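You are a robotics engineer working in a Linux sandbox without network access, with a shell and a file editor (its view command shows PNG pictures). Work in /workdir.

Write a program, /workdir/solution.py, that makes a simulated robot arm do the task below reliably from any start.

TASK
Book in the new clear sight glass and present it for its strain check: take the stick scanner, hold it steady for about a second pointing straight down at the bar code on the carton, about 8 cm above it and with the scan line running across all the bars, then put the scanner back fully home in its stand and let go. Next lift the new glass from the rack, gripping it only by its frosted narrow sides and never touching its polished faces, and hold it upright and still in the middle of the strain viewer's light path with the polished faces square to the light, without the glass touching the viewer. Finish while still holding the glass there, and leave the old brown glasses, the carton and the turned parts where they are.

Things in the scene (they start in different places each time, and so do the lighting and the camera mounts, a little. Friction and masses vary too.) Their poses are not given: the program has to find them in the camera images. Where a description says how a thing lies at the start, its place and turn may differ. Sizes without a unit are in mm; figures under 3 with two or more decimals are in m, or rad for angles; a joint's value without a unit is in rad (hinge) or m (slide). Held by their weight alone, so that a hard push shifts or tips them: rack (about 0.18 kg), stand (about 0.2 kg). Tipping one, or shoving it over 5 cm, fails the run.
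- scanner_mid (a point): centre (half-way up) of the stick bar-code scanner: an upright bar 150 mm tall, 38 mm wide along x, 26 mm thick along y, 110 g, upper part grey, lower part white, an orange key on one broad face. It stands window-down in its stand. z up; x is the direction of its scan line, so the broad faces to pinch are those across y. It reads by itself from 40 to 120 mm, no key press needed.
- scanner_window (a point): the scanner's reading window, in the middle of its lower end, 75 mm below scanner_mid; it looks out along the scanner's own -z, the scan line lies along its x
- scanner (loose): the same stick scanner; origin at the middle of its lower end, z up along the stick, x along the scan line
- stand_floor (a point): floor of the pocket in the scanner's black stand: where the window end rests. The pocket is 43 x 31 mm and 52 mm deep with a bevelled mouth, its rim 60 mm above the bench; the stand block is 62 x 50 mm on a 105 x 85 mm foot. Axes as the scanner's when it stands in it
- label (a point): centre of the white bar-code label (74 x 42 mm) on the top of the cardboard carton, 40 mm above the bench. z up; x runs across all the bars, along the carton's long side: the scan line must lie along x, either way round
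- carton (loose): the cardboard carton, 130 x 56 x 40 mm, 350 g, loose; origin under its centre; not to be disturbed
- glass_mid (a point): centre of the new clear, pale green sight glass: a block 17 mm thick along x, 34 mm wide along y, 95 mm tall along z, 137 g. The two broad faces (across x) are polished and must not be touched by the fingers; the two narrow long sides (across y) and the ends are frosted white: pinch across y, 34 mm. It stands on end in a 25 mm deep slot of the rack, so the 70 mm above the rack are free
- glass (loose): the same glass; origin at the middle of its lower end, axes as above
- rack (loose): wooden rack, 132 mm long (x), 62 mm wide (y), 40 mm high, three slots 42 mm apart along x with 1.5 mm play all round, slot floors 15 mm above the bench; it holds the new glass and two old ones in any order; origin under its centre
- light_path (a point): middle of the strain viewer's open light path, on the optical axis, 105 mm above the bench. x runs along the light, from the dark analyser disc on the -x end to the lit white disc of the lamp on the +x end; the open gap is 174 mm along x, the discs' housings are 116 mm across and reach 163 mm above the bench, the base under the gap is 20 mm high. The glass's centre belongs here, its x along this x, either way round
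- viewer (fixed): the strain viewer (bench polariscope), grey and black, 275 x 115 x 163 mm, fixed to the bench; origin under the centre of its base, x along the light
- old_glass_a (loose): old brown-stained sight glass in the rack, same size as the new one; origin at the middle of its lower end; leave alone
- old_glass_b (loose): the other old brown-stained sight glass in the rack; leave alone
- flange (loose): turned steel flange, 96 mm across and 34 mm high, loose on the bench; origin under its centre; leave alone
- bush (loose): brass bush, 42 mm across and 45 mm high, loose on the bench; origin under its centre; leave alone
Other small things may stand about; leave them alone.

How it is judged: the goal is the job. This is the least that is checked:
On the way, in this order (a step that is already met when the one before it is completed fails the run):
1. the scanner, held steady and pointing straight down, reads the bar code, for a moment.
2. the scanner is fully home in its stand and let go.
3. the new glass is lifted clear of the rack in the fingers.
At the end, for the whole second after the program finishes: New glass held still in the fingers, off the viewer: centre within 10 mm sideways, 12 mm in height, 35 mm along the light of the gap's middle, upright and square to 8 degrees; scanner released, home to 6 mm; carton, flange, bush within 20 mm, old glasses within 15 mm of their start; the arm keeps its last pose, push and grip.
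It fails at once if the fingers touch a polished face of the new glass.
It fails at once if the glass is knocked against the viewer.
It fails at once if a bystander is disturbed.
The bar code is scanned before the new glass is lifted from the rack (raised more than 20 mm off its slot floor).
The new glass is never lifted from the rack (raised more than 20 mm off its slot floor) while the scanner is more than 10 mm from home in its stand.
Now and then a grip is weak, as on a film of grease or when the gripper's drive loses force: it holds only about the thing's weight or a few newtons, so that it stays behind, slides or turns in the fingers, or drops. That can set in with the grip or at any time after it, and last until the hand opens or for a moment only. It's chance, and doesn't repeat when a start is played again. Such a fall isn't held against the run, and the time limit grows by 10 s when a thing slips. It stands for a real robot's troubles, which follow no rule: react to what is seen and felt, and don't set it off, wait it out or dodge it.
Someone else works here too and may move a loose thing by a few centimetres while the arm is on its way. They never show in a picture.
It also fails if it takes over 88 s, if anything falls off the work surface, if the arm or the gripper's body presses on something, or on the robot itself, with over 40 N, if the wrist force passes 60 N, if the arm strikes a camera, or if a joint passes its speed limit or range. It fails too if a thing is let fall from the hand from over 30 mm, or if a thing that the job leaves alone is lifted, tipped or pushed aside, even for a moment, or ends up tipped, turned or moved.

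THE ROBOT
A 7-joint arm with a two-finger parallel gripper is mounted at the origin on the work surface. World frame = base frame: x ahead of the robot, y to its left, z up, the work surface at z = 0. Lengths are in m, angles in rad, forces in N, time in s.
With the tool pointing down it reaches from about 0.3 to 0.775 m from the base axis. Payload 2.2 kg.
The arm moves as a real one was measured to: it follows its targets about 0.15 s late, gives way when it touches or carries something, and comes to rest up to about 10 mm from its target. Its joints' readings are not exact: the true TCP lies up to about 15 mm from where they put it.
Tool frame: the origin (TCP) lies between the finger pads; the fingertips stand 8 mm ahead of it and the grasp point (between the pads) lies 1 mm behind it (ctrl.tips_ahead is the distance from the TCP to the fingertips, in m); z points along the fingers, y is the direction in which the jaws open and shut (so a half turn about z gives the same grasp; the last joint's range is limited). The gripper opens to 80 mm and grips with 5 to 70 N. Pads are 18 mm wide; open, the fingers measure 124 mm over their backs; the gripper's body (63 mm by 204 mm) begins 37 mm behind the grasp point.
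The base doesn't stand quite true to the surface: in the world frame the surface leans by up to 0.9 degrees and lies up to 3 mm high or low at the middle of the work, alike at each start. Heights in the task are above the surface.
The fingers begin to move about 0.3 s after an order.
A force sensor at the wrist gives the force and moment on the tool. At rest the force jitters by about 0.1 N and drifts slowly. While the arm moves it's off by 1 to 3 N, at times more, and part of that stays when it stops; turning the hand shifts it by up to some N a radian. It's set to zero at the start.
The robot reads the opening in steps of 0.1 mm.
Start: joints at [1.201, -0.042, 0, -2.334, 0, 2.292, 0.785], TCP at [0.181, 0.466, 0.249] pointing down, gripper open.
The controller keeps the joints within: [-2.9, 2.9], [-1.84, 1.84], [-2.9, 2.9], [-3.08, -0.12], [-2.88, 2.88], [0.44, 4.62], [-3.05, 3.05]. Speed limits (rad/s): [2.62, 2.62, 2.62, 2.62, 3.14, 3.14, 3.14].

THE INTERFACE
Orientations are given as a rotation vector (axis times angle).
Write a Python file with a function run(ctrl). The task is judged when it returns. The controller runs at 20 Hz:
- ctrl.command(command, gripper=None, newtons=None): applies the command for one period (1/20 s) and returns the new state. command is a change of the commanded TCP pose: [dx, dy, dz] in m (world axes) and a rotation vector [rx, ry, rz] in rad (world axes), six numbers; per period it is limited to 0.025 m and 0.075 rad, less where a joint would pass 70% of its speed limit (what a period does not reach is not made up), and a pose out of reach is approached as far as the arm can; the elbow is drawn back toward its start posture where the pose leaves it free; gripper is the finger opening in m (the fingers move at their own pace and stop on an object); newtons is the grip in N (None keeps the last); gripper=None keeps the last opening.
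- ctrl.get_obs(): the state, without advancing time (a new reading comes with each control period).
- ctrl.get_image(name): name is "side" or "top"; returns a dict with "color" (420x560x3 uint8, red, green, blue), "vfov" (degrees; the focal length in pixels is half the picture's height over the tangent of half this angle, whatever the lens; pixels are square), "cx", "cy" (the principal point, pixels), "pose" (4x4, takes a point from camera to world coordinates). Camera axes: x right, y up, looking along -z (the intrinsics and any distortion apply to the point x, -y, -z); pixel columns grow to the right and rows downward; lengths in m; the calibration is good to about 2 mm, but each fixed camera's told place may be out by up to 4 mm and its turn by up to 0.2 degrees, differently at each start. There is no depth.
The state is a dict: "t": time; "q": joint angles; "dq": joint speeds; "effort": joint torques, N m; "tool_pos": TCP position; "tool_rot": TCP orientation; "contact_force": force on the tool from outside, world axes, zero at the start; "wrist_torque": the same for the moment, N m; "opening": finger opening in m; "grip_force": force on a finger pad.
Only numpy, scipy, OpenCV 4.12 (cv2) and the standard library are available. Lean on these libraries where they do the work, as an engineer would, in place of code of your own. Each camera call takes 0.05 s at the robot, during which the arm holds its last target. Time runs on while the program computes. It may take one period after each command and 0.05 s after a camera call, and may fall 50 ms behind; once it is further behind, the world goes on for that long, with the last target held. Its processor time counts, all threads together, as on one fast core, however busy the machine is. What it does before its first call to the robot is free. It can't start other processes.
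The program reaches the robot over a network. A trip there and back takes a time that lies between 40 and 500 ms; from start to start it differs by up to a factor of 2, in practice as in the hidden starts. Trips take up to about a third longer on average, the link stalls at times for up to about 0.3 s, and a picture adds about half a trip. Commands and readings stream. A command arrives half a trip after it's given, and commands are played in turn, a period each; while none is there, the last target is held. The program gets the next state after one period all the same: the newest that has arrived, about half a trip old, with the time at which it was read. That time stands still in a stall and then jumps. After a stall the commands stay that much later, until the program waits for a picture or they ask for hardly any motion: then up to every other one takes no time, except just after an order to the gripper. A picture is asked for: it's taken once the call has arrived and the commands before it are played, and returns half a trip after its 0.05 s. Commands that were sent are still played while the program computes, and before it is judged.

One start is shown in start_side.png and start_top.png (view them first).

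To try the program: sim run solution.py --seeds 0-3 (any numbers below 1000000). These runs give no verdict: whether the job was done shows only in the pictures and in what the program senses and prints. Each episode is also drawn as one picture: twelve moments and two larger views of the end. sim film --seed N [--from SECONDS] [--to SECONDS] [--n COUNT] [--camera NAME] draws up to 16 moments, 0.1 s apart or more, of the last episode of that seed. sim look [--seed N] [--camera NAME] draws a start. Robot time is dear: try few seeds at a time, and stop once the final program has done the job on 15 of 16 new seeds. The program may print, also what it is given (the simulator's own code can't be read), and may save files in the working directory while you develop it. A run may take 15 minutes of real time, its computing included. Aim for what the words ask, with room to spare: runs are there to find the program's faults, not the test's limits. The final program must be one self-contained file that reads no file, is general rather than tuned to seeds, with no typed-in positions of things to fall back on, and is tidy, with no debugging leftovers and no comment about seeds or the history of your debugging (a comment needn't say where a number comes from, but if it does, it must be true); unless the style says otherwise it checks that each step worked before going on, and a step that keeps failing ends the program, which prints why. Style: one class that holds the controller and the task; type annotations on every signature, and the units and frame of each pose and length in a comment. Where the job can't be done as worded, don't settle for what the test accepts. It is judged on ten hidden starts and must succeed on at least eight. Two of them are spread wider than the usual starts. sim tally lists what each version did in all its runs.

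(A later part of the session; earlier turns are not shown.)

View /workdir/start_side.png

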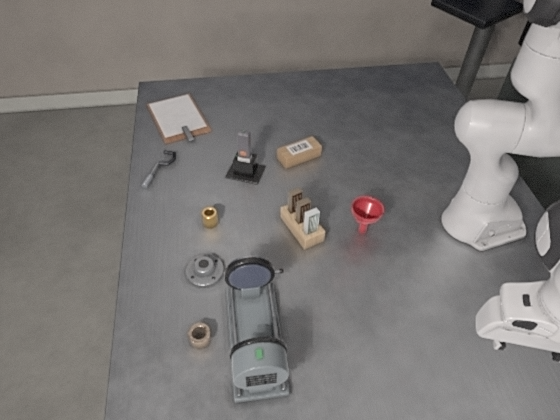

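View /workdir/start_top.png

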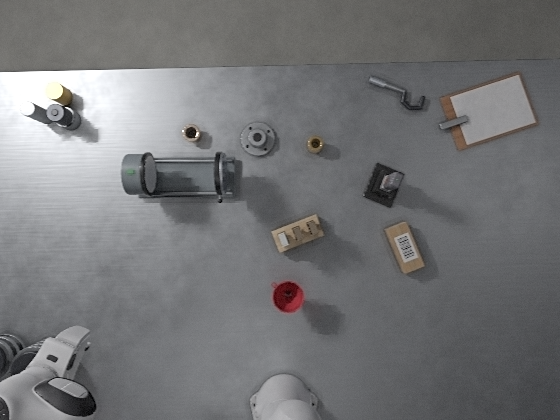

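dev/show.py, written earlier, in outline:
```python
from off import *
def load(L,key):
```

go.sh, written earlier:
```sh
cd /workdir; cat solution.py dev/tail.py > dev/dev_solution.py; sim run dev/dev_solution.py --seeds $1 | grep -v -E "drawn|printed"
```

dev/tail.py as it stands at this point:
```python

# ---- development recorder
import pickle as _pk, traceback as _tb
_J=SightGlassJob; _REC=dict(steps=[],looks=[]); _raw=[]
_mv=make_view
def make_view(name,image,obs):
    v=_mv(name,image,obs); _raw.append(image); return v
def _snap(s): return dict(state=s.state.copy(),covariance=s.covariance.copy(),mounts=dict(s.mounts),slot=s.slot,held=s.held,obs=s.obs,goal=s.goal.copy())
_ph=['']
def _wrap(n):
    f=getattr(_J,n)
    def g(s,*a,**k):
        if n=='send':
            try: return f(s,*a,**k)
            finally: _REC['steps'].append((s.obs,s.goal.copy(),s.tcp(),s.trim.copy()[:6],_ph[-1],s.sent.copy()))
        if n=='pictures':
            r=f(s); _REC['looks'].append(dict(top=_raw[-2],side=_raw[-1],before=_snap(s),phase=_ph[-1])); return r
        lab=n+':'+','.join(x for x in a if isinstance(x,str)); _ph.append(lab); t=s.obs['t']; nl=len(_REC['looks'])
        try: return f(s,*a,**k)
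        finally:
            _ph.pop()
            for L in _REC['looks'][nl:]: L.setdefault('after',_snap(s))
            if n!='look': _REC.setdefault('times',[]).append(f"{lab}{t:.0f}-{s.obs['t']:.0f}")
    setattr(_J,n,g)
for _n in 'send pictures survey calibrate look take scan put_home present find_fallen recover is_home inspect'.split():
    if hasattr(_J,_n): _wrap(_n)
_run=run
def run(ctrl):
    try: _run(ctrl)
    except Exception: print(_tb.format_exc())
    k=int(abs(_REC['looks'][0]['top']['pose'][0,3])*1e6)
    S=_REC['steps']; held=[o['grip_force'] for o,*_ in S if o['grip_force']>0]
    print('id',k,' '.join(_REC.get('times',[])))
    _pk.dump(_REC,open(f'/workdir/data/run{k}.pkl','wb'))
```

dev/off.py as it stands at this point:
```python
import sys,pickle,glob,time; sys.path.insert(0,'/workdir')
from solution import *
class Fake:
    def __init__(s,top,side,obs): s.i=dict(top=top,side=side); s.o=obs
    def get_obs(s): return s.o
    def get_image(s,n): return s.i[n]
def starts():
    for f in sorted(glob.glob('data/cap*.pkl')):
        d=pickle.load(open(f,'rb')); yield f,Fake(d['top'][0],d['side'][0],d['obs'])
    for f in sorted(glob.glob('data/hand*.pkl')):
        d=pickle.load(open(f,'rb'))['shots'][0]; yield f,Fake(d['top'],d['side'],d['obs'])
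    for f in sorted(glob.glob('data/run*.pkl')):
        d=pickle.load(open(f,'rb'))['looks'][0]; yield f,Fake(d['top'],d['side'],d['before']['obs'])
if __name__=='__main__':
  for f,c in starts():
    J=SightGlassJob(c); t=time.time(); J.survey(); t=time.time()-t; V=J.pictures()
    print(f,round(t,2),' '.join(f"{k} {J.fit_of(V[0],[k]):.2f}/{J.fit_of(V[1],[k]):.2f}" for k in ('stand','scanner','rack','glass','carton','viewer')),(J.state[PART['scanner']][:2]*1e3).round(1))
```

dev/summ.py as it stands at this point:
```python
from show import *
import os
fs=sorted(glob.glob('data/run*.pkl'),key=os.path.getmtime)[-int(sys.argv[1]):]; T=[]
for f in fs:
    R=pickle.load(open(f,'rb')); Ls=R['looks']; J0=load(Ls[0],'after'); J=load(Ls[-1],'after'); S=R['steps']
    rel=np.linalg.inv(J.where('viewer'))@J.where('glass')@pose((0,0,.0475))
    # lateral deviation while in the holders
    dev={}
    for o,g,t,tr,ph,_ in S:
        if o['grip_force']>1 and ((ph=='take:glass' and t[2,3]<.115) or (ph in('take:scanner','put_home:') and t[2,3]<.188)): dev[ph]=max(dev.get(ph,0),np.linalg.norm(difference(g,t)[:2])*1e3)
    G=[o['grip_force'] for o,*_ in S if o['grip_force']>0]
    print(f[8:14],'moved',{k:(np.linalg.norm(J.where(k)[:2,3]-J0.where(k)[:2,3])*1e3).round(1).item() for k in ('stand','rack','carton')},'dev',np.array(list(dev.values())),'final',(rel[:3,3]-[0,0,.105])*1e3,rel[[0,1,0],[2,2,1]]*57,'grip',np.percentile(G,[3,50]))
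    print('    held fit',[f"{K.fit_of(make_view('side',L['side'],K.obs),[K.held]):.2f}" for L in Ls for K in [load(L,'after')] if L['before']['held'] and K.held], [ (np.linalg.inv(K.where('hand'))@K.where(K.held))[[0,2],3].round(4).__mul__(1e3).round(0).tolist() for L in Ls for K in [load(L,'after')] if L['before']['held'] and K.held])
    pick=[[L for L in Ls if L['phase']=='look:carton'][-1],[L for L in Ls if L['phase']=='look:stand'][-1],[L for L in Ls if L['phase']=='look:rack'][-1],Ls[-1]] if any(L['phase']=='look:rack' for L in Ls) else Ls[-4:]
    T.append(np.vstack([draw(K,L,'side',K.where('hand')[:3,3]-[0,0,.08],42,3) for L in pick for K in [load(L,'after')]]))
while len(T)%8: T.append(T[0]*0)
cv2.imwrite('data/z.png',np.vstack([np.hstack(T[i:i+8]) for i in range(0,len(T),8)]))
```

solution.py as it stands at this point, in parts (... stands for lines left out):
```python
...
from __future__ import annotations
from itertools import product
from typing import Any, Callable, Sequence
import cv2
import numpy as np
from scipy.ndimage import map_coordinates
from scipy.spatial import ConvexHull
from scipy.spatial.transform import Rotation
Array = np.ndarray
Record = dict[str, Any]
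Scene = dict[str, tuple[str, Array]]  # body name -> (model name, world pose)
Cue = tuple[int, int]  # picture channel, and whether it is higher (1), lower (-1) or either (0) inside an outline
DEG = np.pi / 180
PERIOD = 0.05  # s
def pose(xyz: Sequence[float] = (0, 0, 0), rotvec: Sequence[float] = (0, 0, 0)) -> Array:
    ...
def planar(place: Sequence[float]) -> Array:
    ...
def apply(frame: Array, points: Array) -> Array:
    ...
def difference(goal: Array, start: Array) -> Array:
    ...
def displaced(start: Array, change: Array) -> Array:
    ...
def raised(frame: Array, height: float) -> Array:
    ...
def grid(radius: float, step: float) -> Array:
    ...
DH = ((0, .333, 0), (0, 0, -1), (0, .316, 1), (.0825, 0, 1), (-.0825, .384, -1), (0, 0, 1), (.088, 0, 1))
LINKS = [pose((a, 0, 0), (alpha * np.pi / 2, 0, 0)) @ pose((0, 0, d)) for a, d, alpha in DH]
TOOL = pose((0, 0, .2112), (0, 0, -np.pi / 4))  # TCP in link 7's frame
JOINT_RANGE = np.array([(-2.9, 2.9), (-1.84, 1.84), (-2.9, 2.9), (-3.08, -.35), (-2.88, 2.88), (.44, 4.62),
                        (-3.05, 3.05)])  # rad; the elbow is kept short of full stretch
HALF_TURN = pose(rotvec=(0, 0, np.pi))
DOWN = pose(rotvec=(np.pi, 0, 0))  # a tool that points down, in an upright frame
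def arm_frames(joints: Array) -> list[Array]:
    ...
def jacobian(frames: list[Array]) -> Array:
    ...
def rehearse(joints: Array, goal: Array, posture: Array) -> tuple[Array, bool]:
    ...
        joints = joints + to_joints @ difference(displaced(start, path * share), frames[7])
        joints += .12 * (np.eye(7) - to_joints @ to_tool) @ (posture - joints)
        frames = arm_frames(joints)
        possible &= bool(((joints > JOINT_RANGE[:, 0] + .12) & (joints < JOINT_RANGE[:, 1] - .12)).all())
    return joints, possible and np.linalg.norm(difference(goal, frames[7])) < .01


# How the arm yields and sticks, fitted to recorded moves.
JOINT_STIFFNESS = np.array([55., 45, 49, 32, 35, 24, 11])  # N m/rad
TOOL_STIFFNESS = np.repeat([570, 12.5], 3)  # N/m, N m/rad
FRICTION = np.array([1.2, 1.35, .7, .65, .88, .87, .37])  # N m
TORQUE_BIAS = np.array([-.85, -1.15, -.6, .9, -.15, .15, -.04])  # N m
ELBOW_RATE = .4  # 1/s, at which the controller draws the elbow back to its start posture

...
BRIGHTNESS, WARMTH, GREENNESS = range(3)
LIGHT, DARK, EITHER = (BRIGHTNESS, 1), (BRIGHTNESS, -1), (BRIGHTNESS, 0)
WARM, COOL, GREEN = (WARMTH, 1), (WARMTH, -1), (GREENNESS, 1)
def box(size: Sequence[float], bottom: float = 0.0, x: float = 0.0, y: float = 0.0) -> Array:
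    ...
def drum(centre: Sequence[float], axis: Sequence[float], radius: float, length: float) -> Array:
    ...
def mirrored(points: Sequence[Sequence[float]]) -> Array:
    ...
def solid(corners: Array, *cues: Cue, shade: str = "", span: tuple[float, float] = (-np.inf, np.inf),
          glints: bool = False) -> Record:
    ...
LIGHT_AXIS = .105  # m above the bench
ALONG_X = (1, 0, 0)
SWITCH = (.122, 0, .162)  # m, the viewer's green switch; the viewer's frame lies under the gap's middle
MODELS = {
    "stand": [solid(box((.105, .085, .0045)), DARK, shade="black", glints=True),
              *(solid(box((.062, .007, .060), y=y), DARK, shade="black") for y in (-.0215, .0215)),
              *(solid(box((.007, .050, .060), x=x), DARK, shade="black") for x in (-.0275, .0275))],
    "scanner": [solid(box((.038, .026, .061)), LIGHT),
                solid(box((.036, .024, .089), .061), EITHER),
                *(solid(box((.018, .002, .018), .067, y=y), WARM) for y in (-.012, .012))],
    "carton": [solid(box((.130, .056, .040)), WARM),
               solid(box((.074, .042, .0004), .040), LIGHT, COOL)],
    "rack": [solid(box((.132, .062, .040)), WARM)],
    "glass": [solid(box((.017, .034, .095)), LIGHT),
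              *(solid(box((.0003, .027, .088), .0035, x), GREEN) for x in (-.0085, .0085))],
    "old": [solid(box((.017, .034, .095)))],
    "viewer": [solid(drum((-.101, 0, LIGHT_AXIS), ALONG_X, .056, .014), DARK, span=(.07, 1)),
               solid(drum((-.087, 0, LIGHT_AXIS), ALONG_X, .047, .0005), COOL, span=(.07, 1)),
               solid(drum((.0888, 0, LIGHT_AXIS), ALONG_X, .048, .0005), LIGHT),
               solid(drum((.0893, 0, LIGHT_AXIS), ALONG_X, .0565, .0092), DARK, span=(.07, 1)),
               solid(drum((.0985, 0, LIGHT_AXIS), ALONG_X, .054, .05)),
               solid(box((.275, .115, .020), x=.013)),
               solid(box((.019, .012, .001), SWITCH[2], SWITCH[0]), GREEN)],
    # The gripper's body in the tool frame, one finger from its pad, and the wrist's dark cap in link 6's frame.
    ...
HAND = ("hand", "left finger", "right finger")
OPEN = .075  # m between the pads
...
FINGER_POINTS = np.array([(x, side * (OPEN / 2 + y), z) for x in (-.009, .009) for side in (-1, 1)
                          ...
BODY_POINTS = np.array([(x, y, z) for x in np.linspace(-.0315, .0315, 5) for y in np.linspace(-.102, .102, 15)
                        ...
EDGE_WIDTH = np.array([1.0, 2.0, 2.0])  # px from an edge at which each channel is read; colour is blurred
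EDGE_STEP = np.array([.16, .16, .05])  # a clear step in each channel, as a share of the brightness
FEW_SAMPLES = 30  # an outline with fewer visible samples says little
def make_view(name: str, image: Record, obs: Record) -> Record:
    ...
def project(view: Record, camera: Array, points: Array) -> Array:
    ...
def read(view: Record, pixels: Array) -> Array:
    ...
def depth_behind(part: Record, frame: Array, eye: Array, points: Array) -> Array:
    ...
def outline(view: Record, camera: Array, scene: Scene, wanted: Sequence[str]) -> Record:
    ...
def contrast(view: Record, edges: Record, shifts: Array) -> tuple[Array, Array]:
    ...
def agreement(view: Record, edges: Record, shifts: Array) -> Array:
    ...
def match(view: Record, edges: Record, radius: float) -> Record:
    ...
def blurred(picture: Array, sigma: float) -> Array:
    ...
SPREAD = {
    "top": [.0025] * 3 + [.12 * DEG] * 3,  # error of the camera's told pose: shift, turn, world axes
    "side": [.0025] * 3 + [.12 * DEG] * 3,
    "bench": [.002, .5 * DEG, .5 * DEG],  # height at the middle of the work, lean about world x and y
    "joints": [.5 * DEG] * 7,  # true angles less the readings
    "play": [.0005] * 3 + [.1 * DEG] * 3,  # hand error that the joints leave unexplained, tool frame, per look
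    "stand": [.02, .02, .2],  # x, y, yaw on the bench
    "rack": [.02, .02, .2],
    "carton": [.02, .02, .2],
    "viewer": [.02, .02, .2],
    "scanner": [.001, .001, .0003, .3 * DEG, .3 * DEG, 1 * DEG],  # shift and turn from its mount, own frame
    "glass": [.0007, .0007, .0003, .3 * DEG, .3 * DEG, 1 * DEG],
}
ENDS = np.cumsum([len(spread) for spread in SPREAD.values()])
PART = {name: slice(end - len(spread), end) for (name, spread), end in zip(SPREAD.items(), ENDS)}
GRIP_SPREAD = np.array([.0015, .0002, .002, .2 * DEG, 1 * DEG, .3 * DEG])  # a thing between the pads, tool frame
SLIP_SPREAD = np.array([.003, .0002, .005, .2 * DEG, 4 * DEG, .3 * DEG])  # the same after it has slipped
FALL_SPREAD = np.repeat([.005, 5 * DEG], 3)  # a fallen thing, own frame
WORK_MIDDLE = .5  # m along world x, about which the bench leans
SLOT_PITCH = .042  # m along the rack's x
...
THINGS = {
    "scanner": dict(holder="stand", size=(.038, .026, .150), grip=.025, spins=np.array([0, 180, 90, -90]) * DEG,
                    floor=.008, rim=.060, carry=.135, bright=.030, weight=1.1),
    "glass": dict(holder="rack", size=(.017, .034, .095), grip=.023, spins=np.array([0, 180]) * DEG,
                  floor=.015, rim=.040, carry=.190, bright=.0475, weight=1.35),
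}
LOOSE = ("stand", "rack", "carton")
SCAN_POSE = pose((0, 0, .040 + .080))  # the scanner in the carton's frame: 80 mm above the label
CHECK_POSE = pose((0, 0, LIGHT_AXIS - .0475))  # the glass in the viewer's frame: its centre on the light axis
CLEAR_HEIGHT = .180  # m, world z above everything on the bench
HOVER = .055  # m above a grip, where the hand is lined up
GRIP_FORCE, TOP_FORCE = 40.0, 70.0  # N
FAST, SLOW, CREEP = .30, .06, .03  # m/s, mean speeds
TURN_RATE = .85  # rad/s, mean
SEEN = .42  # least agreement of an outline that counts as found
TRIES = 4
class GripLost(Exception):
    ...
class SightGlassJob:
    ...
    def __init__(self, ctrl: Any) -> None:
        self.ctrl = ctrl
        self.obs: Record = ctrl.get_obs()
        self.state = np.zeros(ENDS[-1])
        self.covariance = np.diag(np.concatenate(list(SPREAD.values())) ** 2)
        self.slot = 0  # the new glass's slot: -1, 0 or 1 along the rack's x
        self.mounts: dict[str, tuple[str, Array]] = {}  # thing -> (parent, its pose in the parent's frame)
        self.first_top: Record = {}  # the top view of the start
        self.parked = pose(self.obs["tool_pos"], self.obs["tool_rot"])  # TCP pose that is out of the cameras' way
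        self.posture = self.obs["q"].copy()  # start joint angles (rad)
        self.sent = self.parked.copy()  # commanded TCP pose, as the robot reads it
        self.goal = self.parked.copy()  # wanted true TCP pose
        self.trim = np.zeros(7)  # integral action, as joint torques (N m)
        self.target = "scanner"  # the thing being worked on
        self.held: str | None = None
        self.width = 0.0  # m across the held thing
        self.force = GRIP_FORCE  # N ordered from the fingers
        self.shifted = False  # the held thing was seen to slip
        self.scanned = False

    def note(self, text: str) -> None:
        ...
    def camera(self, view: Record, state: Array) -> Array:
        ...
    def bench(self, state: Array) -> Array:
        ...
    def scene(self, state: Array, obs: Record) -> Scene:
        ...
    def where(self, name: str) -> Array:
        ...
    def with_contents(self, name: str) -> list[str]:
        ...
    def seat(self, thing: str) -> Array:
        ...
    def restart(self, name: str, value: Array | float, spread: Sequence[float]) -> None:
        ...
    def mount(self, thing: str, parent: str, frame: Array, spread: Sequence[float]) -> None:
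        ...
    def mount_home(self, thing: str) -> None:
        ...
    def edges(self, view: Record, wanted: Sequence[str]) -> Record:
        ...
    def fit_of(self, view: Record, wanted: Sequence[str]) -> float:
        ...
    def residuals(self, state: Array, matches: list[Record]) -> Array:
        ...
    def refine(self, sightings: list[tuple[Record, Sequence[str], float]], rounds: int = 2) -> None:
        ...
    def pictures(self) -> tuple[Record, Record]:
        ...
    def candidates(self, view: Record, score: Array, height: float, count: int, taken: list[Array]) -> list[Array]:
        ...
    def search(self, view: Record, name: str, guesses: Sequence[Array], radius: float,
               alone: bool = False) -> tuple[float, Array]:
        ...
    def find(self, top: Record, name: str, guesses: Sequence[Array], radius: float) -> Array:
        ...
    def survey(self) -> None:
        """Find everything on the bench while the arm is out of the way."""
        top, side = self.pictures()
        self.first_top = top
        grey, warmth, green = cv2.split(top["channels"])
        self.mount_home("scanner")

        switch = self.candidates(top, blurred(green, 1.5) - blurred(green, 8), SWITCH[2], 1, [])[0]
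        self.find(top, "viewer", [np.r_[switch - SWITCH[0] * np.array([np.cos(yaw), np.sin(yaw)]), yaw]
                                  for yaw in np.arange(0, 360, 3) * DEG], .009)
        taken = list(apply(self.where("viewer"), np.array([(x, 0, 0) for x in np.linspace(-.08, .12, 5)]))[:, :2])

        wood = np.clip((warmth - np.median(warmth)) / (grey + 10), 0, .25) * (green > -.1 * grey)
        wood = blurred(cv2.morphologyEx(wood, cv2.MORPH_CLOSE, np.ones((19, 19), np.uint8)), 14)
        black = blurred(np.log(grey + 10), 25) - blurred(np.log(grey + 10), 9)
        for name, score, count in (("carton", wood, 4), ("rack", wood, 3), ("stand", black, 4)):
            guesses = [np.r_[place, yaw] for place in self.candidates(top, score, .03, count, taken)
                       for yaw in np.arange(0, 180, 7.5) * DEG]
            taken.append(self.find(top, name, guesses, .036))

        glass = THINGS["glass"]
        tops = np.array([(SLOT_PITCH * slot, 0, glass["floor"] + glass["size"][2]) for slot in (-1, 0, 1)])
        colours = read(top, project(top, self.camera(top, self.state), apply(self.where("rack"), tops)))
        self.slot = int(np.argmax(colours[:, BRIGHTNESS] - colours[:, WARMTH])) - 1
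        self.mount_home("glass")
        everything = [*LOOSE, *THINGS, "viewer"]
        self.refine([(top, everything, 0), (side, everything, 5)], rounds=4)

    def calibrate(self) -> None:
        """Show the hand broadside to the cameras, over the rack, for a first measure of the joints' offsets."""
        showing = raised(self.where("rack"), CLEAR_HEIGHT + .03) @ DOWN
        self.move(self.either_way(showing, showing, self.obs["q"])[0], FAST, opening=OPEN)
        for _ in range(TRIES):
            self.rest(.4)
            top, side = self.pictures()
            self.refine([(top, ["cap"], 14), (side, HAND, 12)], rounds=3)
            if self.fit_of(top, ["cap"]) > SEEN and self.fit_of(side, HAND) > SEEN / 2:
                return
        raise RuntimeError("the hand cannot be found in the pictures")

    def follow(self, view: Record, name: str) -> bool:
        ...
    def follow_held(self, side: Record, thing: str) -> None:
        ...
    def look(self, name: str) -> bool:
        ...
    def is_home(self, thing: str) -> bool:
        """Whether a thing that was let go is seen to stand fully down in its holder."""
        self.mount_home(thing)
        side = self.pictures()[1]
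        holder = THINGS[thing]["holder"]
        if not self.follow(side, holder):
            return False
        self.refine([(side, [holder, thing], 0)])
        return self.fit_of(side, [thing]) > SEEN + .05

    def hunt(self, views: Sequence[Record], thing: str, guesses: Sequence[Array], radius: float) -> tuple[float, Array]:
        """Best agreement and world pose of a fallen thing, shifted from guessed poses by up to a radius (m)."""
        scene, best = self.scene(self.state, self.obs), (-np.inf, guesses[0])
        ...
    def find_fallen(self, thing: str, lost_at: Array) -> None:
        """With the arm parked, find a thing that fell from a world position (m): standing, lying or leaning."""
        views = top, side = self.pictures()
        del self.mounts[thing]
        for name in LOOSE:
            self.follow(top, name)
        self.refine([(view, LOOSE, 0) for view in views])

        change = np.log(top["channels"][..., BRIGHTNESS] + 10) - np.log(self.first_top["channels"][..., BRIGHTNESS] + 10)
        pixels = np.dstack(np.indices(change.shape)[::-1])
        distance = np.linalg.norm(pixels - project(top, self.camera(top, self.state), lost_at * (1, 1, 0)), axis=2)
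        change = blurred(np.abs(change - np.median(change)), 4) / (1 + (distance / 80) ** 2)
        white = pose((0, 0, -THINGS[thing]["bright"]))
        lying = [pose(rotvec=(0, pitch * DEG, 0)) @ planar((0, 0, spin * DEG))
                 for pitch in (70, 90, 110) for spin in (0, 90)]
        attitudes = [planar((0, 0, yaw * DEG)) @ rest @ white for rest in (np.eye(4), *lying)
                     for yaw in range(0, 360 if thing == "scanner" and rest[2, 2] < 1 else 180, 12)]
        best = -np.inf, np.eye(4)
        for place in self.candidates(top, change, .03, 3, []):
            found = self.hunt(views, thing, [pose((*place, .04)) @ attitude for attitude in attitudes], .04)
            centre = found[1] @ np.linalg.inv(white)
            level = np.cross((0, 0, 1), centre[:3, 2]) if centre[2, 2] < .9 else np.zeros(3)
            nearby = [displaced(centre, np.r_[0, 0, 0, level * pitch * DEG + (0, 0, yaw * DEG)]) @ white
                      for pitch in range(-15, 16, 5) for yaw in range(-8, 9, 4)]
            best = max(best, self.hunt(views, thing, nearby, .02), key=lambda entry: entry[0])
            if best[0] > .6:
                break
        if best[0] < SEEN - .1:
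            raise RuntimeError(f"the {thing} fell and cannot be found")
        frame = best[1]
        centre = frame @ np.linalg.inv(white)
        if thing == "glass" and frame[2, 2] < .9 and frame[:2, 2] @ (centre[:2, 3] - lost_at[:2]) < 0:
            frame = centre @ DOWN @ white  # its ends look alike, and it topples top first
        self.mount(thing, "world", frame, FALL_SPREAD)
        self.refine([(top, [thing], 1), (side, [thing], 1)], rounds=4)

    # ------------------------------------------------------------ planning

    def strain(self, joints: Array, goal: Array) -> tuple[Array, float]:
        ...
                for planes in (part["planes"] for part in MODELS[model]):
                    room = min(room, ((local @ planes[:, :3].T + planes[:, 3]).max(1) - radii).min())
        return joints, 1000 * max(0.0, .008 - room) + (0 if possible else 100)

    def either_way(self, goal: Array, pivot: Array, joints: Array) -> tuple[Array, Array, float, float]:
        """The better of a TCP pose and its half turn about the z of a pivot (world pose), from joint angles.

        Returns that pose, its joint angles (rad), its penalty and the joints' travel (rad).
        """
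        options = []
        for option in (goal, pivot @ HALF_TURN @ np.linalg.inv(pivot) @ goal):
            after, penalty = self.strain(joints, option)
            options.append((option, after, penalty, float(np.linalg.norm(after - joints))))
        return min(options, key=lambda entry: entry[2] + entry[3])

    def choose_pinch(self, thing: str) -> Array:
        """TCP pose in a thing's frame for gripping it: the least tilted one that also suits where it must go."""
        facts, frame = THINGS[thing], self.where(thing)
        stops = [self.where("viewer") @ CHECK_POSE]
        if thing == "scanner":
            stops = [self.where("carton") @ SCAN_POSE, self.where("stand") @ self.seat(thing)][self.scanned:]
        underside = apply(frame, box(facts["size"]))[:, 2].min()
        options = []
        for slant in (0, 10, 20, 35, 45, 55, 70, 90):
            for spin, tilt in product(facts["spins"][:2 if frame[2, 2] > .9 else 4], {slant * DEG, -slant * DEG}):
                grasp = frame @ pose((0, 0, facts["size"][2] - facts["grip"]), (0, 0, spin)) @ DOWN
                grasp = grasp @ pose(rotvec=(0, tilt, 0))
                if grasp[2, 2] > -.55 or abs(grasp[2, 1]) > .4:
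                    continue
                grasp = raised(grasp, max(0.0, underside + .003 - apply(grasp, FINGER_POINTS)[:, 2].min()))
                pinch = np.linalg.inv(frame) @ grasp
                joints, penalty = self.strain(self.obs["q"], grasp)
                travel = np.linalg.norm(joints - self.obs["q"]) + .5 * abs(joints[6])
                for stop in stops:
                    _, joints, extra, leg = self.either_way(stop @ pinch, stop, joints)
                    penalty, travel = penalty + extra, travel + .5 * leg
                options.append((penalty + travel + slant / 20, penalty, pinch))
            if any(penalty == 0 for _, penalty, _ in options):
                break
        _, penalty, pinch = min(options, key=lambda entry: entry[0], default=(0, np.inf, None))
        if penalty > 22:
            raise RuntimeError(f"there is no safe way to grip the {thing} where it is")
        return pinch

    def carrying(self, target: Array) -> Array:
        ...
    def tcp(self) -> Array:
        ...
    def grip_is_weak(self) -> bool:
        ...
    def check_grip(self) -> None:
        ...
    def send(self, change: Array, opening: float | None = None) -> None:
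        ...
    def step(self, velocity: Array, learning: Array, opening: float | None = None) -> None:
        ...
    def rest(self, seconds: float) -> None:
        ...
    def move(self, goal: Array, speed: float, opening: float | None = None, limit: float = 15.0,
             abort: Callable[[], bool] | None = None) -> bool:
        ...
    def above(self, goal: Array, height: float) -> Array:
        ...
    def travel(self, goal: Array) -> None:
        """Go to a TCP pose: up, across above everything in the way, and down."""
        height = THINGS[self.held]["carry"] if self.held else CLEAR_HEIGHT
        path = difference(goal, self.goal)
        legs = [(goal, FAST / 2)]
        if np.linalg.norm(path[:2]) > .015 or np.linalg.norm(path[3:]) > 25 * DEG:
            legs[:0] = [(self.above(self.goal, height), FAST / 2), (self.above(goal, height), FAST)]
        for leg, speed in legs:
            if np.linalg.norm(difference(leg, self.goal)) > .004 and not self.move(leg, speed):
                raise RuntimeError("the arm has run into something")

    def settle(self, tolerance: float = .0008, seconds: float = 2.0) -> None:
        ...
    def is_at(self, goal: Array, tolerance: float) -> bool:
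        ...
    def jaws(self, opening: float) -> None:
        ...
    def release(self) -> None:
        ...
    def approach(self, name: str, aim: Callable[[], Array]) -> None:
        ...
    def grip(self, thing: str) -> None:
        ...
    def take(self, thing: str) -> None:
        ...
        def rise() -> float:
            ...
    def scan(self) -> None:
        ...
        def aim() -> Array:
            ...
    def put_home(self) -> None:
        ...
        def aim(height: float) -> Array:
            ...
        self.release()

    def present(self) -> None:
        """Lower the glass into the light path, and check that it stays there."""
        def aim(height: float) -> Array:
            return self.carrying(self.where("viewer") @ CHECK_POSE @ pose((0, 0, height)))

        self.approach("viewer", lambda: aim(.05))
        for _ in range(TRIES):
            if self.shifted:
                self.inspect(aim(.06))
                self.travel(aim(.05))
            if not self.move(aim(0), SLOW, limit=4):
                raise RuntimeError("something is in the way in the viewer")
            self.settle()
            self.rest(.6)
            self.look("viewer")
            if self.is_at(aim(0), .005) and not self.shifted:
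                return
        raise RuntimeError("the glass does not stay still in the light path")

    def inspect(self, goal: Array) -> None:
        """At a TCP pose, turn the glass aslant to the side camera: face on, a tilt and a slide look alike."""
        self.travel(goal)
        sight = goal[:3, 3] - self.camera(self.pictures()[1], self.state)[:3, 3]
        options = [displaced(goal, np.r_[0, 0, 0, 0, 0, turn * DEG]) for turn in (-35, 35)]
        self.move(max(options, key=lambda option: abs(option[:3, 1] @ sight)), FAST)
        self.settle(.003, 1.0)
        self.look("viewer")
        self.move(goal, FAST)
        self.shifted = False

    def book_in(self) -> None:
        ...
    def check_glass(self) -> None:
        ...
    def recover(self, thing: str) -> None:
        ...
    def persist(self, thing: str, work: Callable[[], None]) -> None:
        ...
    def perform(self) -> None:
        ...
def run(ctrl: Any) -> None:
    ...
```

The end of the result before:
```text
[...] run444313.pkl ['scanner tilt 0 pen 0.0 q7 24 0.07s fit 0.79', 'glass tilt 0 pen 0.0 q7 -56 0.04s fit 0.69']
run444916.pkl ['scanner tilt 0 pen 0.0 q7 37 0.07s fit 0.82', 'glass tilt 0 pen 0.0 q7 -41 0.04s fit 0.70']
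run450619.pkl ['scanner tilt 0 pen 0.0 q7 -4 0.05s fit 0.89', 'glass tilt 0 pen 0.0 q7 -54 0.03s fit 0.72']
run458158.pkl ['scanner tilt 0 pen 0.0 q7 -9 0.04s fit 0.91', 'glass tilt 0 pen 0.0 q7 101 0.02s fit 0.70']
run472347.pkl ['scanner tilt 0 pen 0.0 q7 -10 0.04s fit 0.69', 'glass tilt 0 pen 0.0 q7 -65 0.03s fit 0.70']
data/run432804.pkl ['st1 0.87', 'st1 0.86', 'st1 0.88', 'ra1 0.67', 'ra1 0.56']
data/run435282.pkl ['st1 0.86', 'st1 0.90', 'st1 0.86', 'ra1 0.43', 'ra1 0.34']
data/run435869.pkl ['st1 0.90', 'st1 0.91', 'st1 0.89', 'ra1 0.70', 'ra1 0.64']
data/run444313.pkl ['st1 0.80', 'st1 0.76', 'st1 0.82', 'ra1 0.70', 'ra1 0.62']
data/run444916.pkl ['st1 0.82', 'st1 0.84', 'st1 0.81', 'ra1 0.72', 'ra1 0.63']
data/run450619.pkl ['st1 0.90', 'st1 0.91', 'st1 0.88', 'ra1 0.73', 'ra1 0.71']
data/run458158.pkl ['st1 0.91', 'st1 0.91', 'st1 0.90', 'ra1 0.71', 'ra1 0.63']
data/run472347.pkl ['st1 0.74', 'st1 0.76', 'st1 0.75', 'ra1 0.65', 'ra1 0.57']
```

```bash
cd /workdir; export OMP_NUM_THREADS=1; python3 - <<'E'
s=open('solution.py').read()
def rep(a,b):
    global s
    assert s.count(a)==1,a
    s=s.replace(a,b)
rep("float(np.linalg.norm(after - joints))))","joint_cost(joints, after)))")
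rep("its penalty and the joints' travel (rad).","its penalty and its joint cost.")
rep('''travel = np.linalg.norm(joints - self.obs["q"]) + .5 * abs(joints[6])''','''travel = joint_cost(self.obs["q"], joints)''')
rep('''# How the arm yields and sticks''','''def joint_cost(start: Array, end: Array) -> float:
    """The joints' travel (rad), plus a share for ending with the last joint far from its middle."""
    return float(np.linalg.norm(end - start) + .7 * abs(end[6]))


# How the arm yields and sticks''')
rep('''        side = self.pictures()[1]
        holder''','''        top, side = self.pictures()
        holder''')
rep('''return self.fit_of(side, [thing]) > SEEN + .05''','''return self.fit_of(side, [thing]) > .7 * self.home_fit[thing] or self.fit_of(top, [thing]) > .55''')
rep('''(side, everything, 5)], rounds=4)
''','''(side, everything, 5)], rounds=4)
        self.home_fit = {thing: self.fit_of(side, [thing]) for thing in THINGS}
''')
rep('''        self.parked =''','''        self.home_fit: dict[str, float] = {}  # agreement of each thing in its holder, seen from the side
        self.parked =''')
open('solution.py','w').write(s)
t=open('dev/tail.py').read()
t=t.replace('''def run(ctrl):
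    try: _run(ctrl)''','''class _Faulty:
    def __init__(s,c): s.c=c; s.get_obs=c.get_obs; s.get_image=c.get_image; s.f=None; s.n={}; s.left=0
    def command(s,d,g=None,n=None):
        if s.f is None: s.f=list(eval(open('/workdir/dev/faults.txt').read()).get(int(abs(_REC['looks'][0]['top']['pose'][0,3])*1e6),[]))
        o=s.c.get_obs(); ph=_ph[-1]
        if o['grip_force']>1: s.n[ph]=s.n.get(ph,0)+1
        if s.f and not s.left and s.f[0][0]==ph and s.n.get(ph,0)>=s.f[0][1]:
            _,_,gap,s.left=s.f.pop(0); s.left+=1; print('   [fault]',round(o['t'],1),ph); return s.c.command(d,o['opening']+gap,5)
        if s.left:
            s.left-=1; return s.c.command(d,None if s.left else 0.,None if s.left else 40)
        return s.c.command(d,g,n)
def run(ctrl):
    try: _run(_Faulty(ctrl))''')
open('dev/tail.py','w').write(t)
E
cat > dev/absent.py <<'E'
from show import *
for f in glob.glob('data/run*.pkl'):
    R=pickle.load(open(f,'rb')); o=[]
    for th,ph in (('scanner','look:carton'),('glass','look:viewer')):
        for L in [[L for L in R['looks'] if L['phase']==ph][-1],R['looks'][0],R['looks'][2 if th=='scanner' else -5]]:
            J=load(L,'after'); J.mount_home(th); o.append('%.2f/%.2f'%tuple(J.fit_of(make_view(c,L[c],J.obs),[th]) for c in ('top','side')))
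    print(o)
E
python3 dev/absent.py
cat > dev/faults.txt <<'E'
{450619:[('scan:',12,.004,8)],
 435282:[('take:scanner',12,.002,25),('take:glass',10,.002,20)],
 444916:[('scan:',70,.004,8),('present:',25,0.0,0)],
 458158:[('scan:',20,0.0,0),('present:',10,.004,8)]}
E
bash dev/go.sh 0-3
```

```text
['0.54/0.13', '0.77/0.86', '0.13/0.90', '-0.30/0.08', '0.55/0.68', '0.00/0.70']
['0.25/0.08', '0.77/0.89', '0.12/0.90', '-0.06/-0.35', '0.52/0.72', '0.00/0.74']
['0.29/0.16', '0.70/0.82', '0.12/0.86', '-0.40/-0.35', '0.32/0.45', '0.00/0.45']
['0.36/0.24', '0.86/0.80', '0.03/0.81', '-0.31/0.00', '0.48/0.69', '0.00/0.70']
['0.51/0.12', '0.70/0.87', '0.14/0.88', '-0.14/0.00', '0.59/0.65', '0.00/0.67']
['0.13/0.19', '0.72/0.69', '0.07/0.74', '-0.65/0.20', '0.59/0.70', '0.00/0.64']
['0.59/0.17', '0.68/0.82', '0.19/0.82', '0.12/0.13', '0.51/0.69', '0.00/0.72']
['0.20/0.17', '0.74/0.91', '0.01/0.90', '-0.36/0.00', '0.49/0.69', '0.00/0.71']
seed 0: ran (65.46 s, 6.47 s of it while the program computed)
  peaks (forces smoothed over 0.04 s; joint_speed as a share of its limit): {'wrist_N': 4.78, 'joint_speed': 0.47}
       [fault] 16.6 scan:
    16.7 s: the grip is giving: squeezing harder
    17.6 s: the scanner has slipped out of the fingers
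    done: the glass is held in the light path
    id 450619 survey:0-0 calibrate:0-6 take:scanner6-16 scan:16-18 is_home:scanner20-20 recover:scanner18-20 take:scanner20-29 scan:29-35 put_home:35-45 is_home:scanner45-45 take:glass45-57 present:57-64
seed 1: ran (70.82 s, 6.5 s of it while the program computed)
  peaks (forces smoothed over 0.04 s; joint_speed as a share of its limit): {'wrist_N': 4.44, 'joint_speed': 0.38}
       [fault] 12.4 take:scanner
    12.5 s: the grip is giving: squeezing harder
    13.3 s: the grip on the scanner is giving
       [fault] 49.8 take:glass
    49.9 s: the grip is giving: squeezing harder
    50.6 s: the grip on the glass is giving
    done: the glass is held in the light path
    id 435282 survey:0-0 calibrate:0-5 take:scanner5-13 is_home:scanner16-16 recover:scanner13-16 take:scanner16-25 scan:25-31 put_home:31-41 is_home:scanner41-41 take:glass41-51 is_home:glass53-53 recover:glass51-53 take:glass53-63 present:63-69
seed 2: ran (31.67 s, 5.24 s of it while the program computed)
  peaks (forces smoothed over 0.04 s; joint_speed as a share of its limit): {'wrist_N': 2.8, 'joint_speed': 0.61}
       [fault] 21.5 scan:
    21.8 s: the grip is giving: squeezing harder
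    22.8 s: the scanner has slipped out of the fingers
    29.7 s: the stand has moved
    stopped: there is no safe way to grip the scanner where it is
    id 444916 survey:0-0 calibrate:0-7 take:scanner7-18 scan:18-23 is_home:scanner25-25 is_home:scanner30-30 recover:scanner23-30 take:scanner30-30
seed 3: ran (58.26 s, 8.0 s of it while the program computed)
  peaks (forces smoothed over 0.04 s; joint_speed as a share of its limit): {'wrist_N': 3.09, 'joint_speed': 0.45}
       [fault] 16.4 scan:
    16.5 s: the grip is giving: squeezing harder
       [fault] 47.7 present:
    47.8 s: the grip is giving: squeezing harder
    48.7 s: the glass has slipped out of the fingers
    stopped: there is no safe way to grip the glass where it is
    id 458158 survey:0-0 calibrate:0-5 take:scanner5-15 scan:15-23 put_home:23-34 is_home:scanner34-35 take:glass35-47 present:47-49 is_home:glass51-51 is_home:glass53-53 find_fallen:glass53-54 recover:glass49-54 take:glass54-54
4 run
```

```bash
cd /workdir; cat > dev/last.py <<'E'
from show import *
T=[]
for rid in sys.argv[1:]:
    R=pickle.load(open(f'data/run{rid}.pkl','rb')); Ls=[L for L in R['looks'] if L['phase'].startswith('find_fallen')] or R['looks'][-1:]
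    for L in Ls:
        J=load(L,'after'); th=[k for k,v in J.mounts.items() if v[0]=='world'] or ['scanner']; c=J.where(th[0])[:3,3]+[0,0,.02]; print(rid,J.where(th[0]).round(2)*100)
        T.append(np.hstack([draw(J,L,cam,c,70,5) for cam in ('top','side')]))
cv2.imwrite('data/z.png',np.vstack(T))
E
python3 dev/last.py 444916 458158; sim film --seed 0 --from 16 --to 20 --n 12
```

View /workdir/data/z.png

```text
444916 [[-39. -92.  -1.  53.]
 [ 92. -39.   1. -32.]
 [ -1.  -1. 100.   1.]
 [  0.   0.   0. 100.]]
458158 [[-93. -16.  34.  58.]
 [ 36. -21.  91.  25.]
 [ -7.  97.  25.   2.]
 [  0.   0.   0. 100.]]
picture: /workdir/pics/part_0_0.png
```

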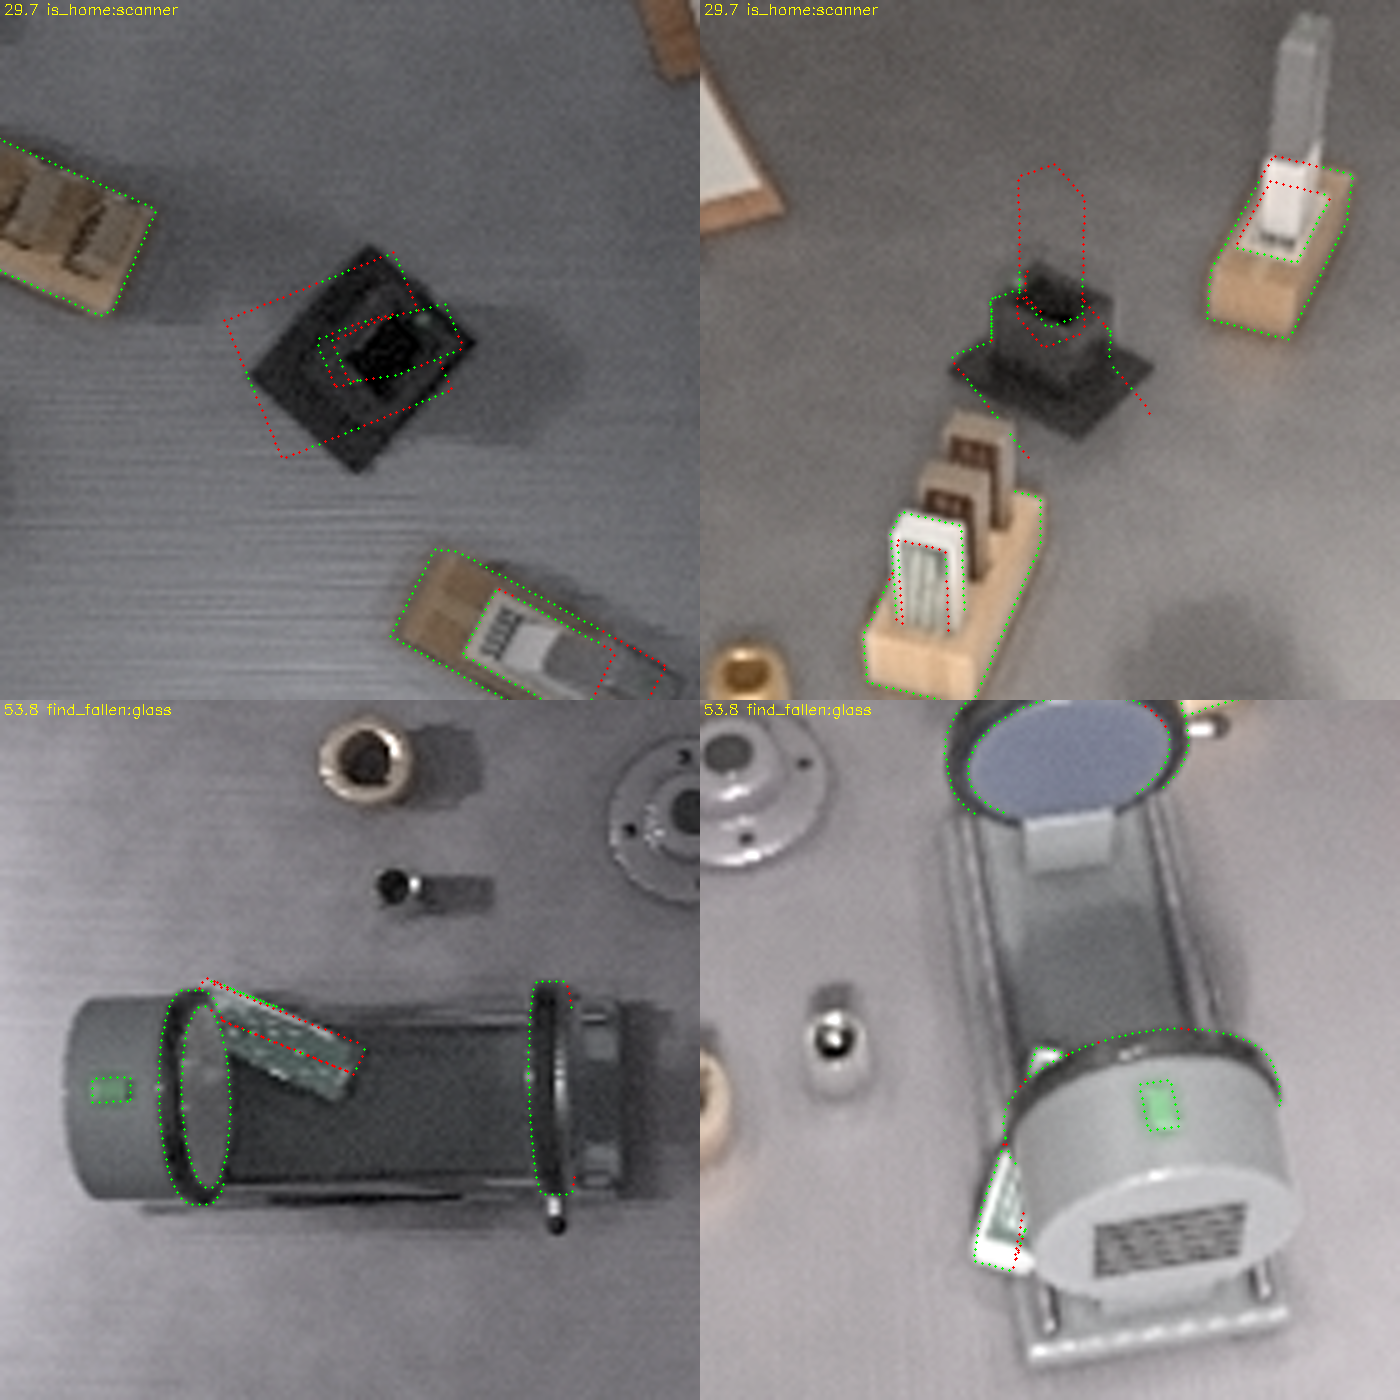

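```bash
cd /workdir; export OMP_NUM_THREADS=1; python3 - <<'E'
s=open('solution.py').read()
def rep(a,b):
    global s
    assert s.count(a)==1,a
    s=s.replace(a,b)
a=s.index('        self.mount_home(thing)\n        top, side'); b=s.index('    def hunt(')
s=s[:a]+'''        self.mount_home(thing)
        side, holder = self.pictures()[1], THINGS[thing]["holder"]
        before = self.state.copy(), self.covariance.copy()
        if self.follow(side, holder):
            self.refine([(side, [holder, thing], 0)])
            if self.fit_of(side, [thing]) > .65 * self.home_fit[thing]:
                return True
        self.state, self.covariance = before
        return False

'''+s[b:]
rep('''        if best[0] < SEEN - .1:
            raise RuntimeError(f"the {thing} fell and cannot be found")
''','')
rep('''(side, [thing], 1)], rounds=4)
''','''(side, [thing], 1)], rounds=4)
        if np.mean([self.fit_of(view, [thing]) for view in views]) < SEEN:
            raise RuntimeError(f"the {thing} fell and cannot be made out")
''')
a=s.index('        self.approach("viewer", lambda: aim(.05))'); b=s.index('        raise RuntimeError("the glass does not stay')
s=s[:a]+'''        steady = 0
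        for _ in range(2 * TRIES):
            if self.shifted:
                self.inspect(aim(.05))
            if not self.is_at(aim(0), .003):
                self.travel(aim(0))
                self.settle()
            self.rest(.4)
            self.look("viewer")
            steady = steady + 1 if self.is_at(aim(0), .004) and not self.shifted else 0
            if steady == 2:
                return
'''+s[b:]
rep('''            if np.linalg.norm(difference(leg, self.goal)) > .004 and not''','''            if np.linalg.norm(difference(leg, self.goal)) > .001 and not''')
rep('''        sight = goal[:3, 3] - self.camera(self.pictures()[1], self.state)[:3, 3]
''','''        sight = goal[:3, 3] - self.side_eye
''')
rep('''        self.first_top = top
''','''        self.first_top, self.side_eye = top, side["pose"][:3, 3]
''')
rep('''        self.home_fit: dict''','''        self.side_eye = np.zeros(3)  # world position (m) of the side camera
        self.home_fit: dict''')
rep('''self.move(max(options, key=lambda option: abs(option[:3, 1] @ sight)), FAST)''','''self.move(max(options, key=lambda option: abs(option[:3, 1] @ sight) - self.strain(self.obs["q"], option)[1]),
                  FAST)''')
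open('solution.py','w').write(s)
E
cat > dev/faults.txt <<'E'
{450619:[('scan:',24,.004,8)],
 435282:[('scan:',22,.001,0),('present:',15,.001,0)],
 444916:[('scan:',70,.004,8)],
 458158:[('take:glass',42,.004,8)]}
E
bash dev/go.sh 0-3; python3 dev/last.py 450619 444916 458158
```

View /workdir/data/z.png

```text
seed 0: ran (35.92 s, 14.53 s of it while the program computed)
  peaks (forces smoothed over 0.04 s; joint_speed as a share of its limit): {'wrist_N': 2.44, 'joint_speed': 0.47}
       [fault] 15.9 scan:
    16.0 s: the grip is giving: squeezing harder
    17.0 s: the scanner has slipped out of the fingers
    stopped: there is no safe way to grip the scanner where it is
    id 450619 survey:0-0 calibrate:0-6 take:scanner6-15 scan:15-17 is_home:scanner19-19 is_home:scanner23-23 find_fallen:scanner23-23 recover:scanner17-23 take:scanner23-23
seed 1: ran (42.3 s, 5.68 s of it while the program computed)
  peaks (forces smoothed over 0.04 s; joint_speed as a share of its limit): {'wrist_N': 7.88, 'joint_speed': 0.36}
       [fault] 15.6 scan:
    15.7 s: the grip is giving: squeezing harder
    26.3 s: the scanner did not go home
    30.5 s: the scanner did not go home
    35.1 s: the scanner did not go home
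    39.7 s: the scanner did not go home
    stopped: the scanner does not go into its stand
    id 435282 survey:0-0 calibrate:0-5 take:scanner5-14 scan:14-20 put_home:20-41
seed 2: ran (42.22 s, 15.36 s of it while the program computed)
  peaks (forces smoothed over 0.04 s; joint_speed as a share of its limit): {'wrist_N': 2.8, 'joint_speed': 0.61}
       [fault] 20.6 scan:
    20.9 s: the grip is giving: squeezing harder
    22.2 s: the scanner has slipped out of the fingers
    29.2 s: the stand has moved
    stopped: there is no safe way to grip the scanner where it is
    id 444916 survey:0-0 calibrate:0-6 take:scanner6-17 scan:17-22 is_home:scanner24-25 is_home:scanner29-29 find_fallen:scanner29-30 recover:scanner22-30 take:scanner30-30
seed 3: ran (58.81 s, 9.03 s of it while the program computed)
  peaks (forces smoothed over 0.04 s; joint_speed as a share of its limit): {'wrist_N': 6.06, 'joint_speed': 0.45}
       [fault] 46.2 take:glass
    46.3 s: the grip is giving: squeezing harder
    47.2 s: the glass has slipped out of the fingers
    stopped: there is no safe way to grip the glass where it is
    id 458158 survey:0-0 calibrate:0-5 take:scanner5-15 scan:15-23 put_home:23-35 is_home:scanner35-35 take:glass35-47 is_home:glass50-50 is_home:glass52-53 find_fallen:glass53-53 recover:glass47-53 take:glass53-53
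4 run
450619 [[  -0.    2. -100.   48.]
 [   0. -100.   -2.  -23.]
 [-100.   -0.    0.    5.]
 [   0.    0.    0.  100.]]
444916 [[-75. -66.  -4.  53.]
 [ 66. -75.  -2. -32.]
 [ -2.  -5. 100.  -0.]
 [  0.   0.   0. 100.]]
458158 [[ -27.    3.  -96.   43.]
 [  96.   -1.  -27.   -4.]
 [  -1. -100.   -2.    2.]
 [   0.    0.    0.  100.]]
```

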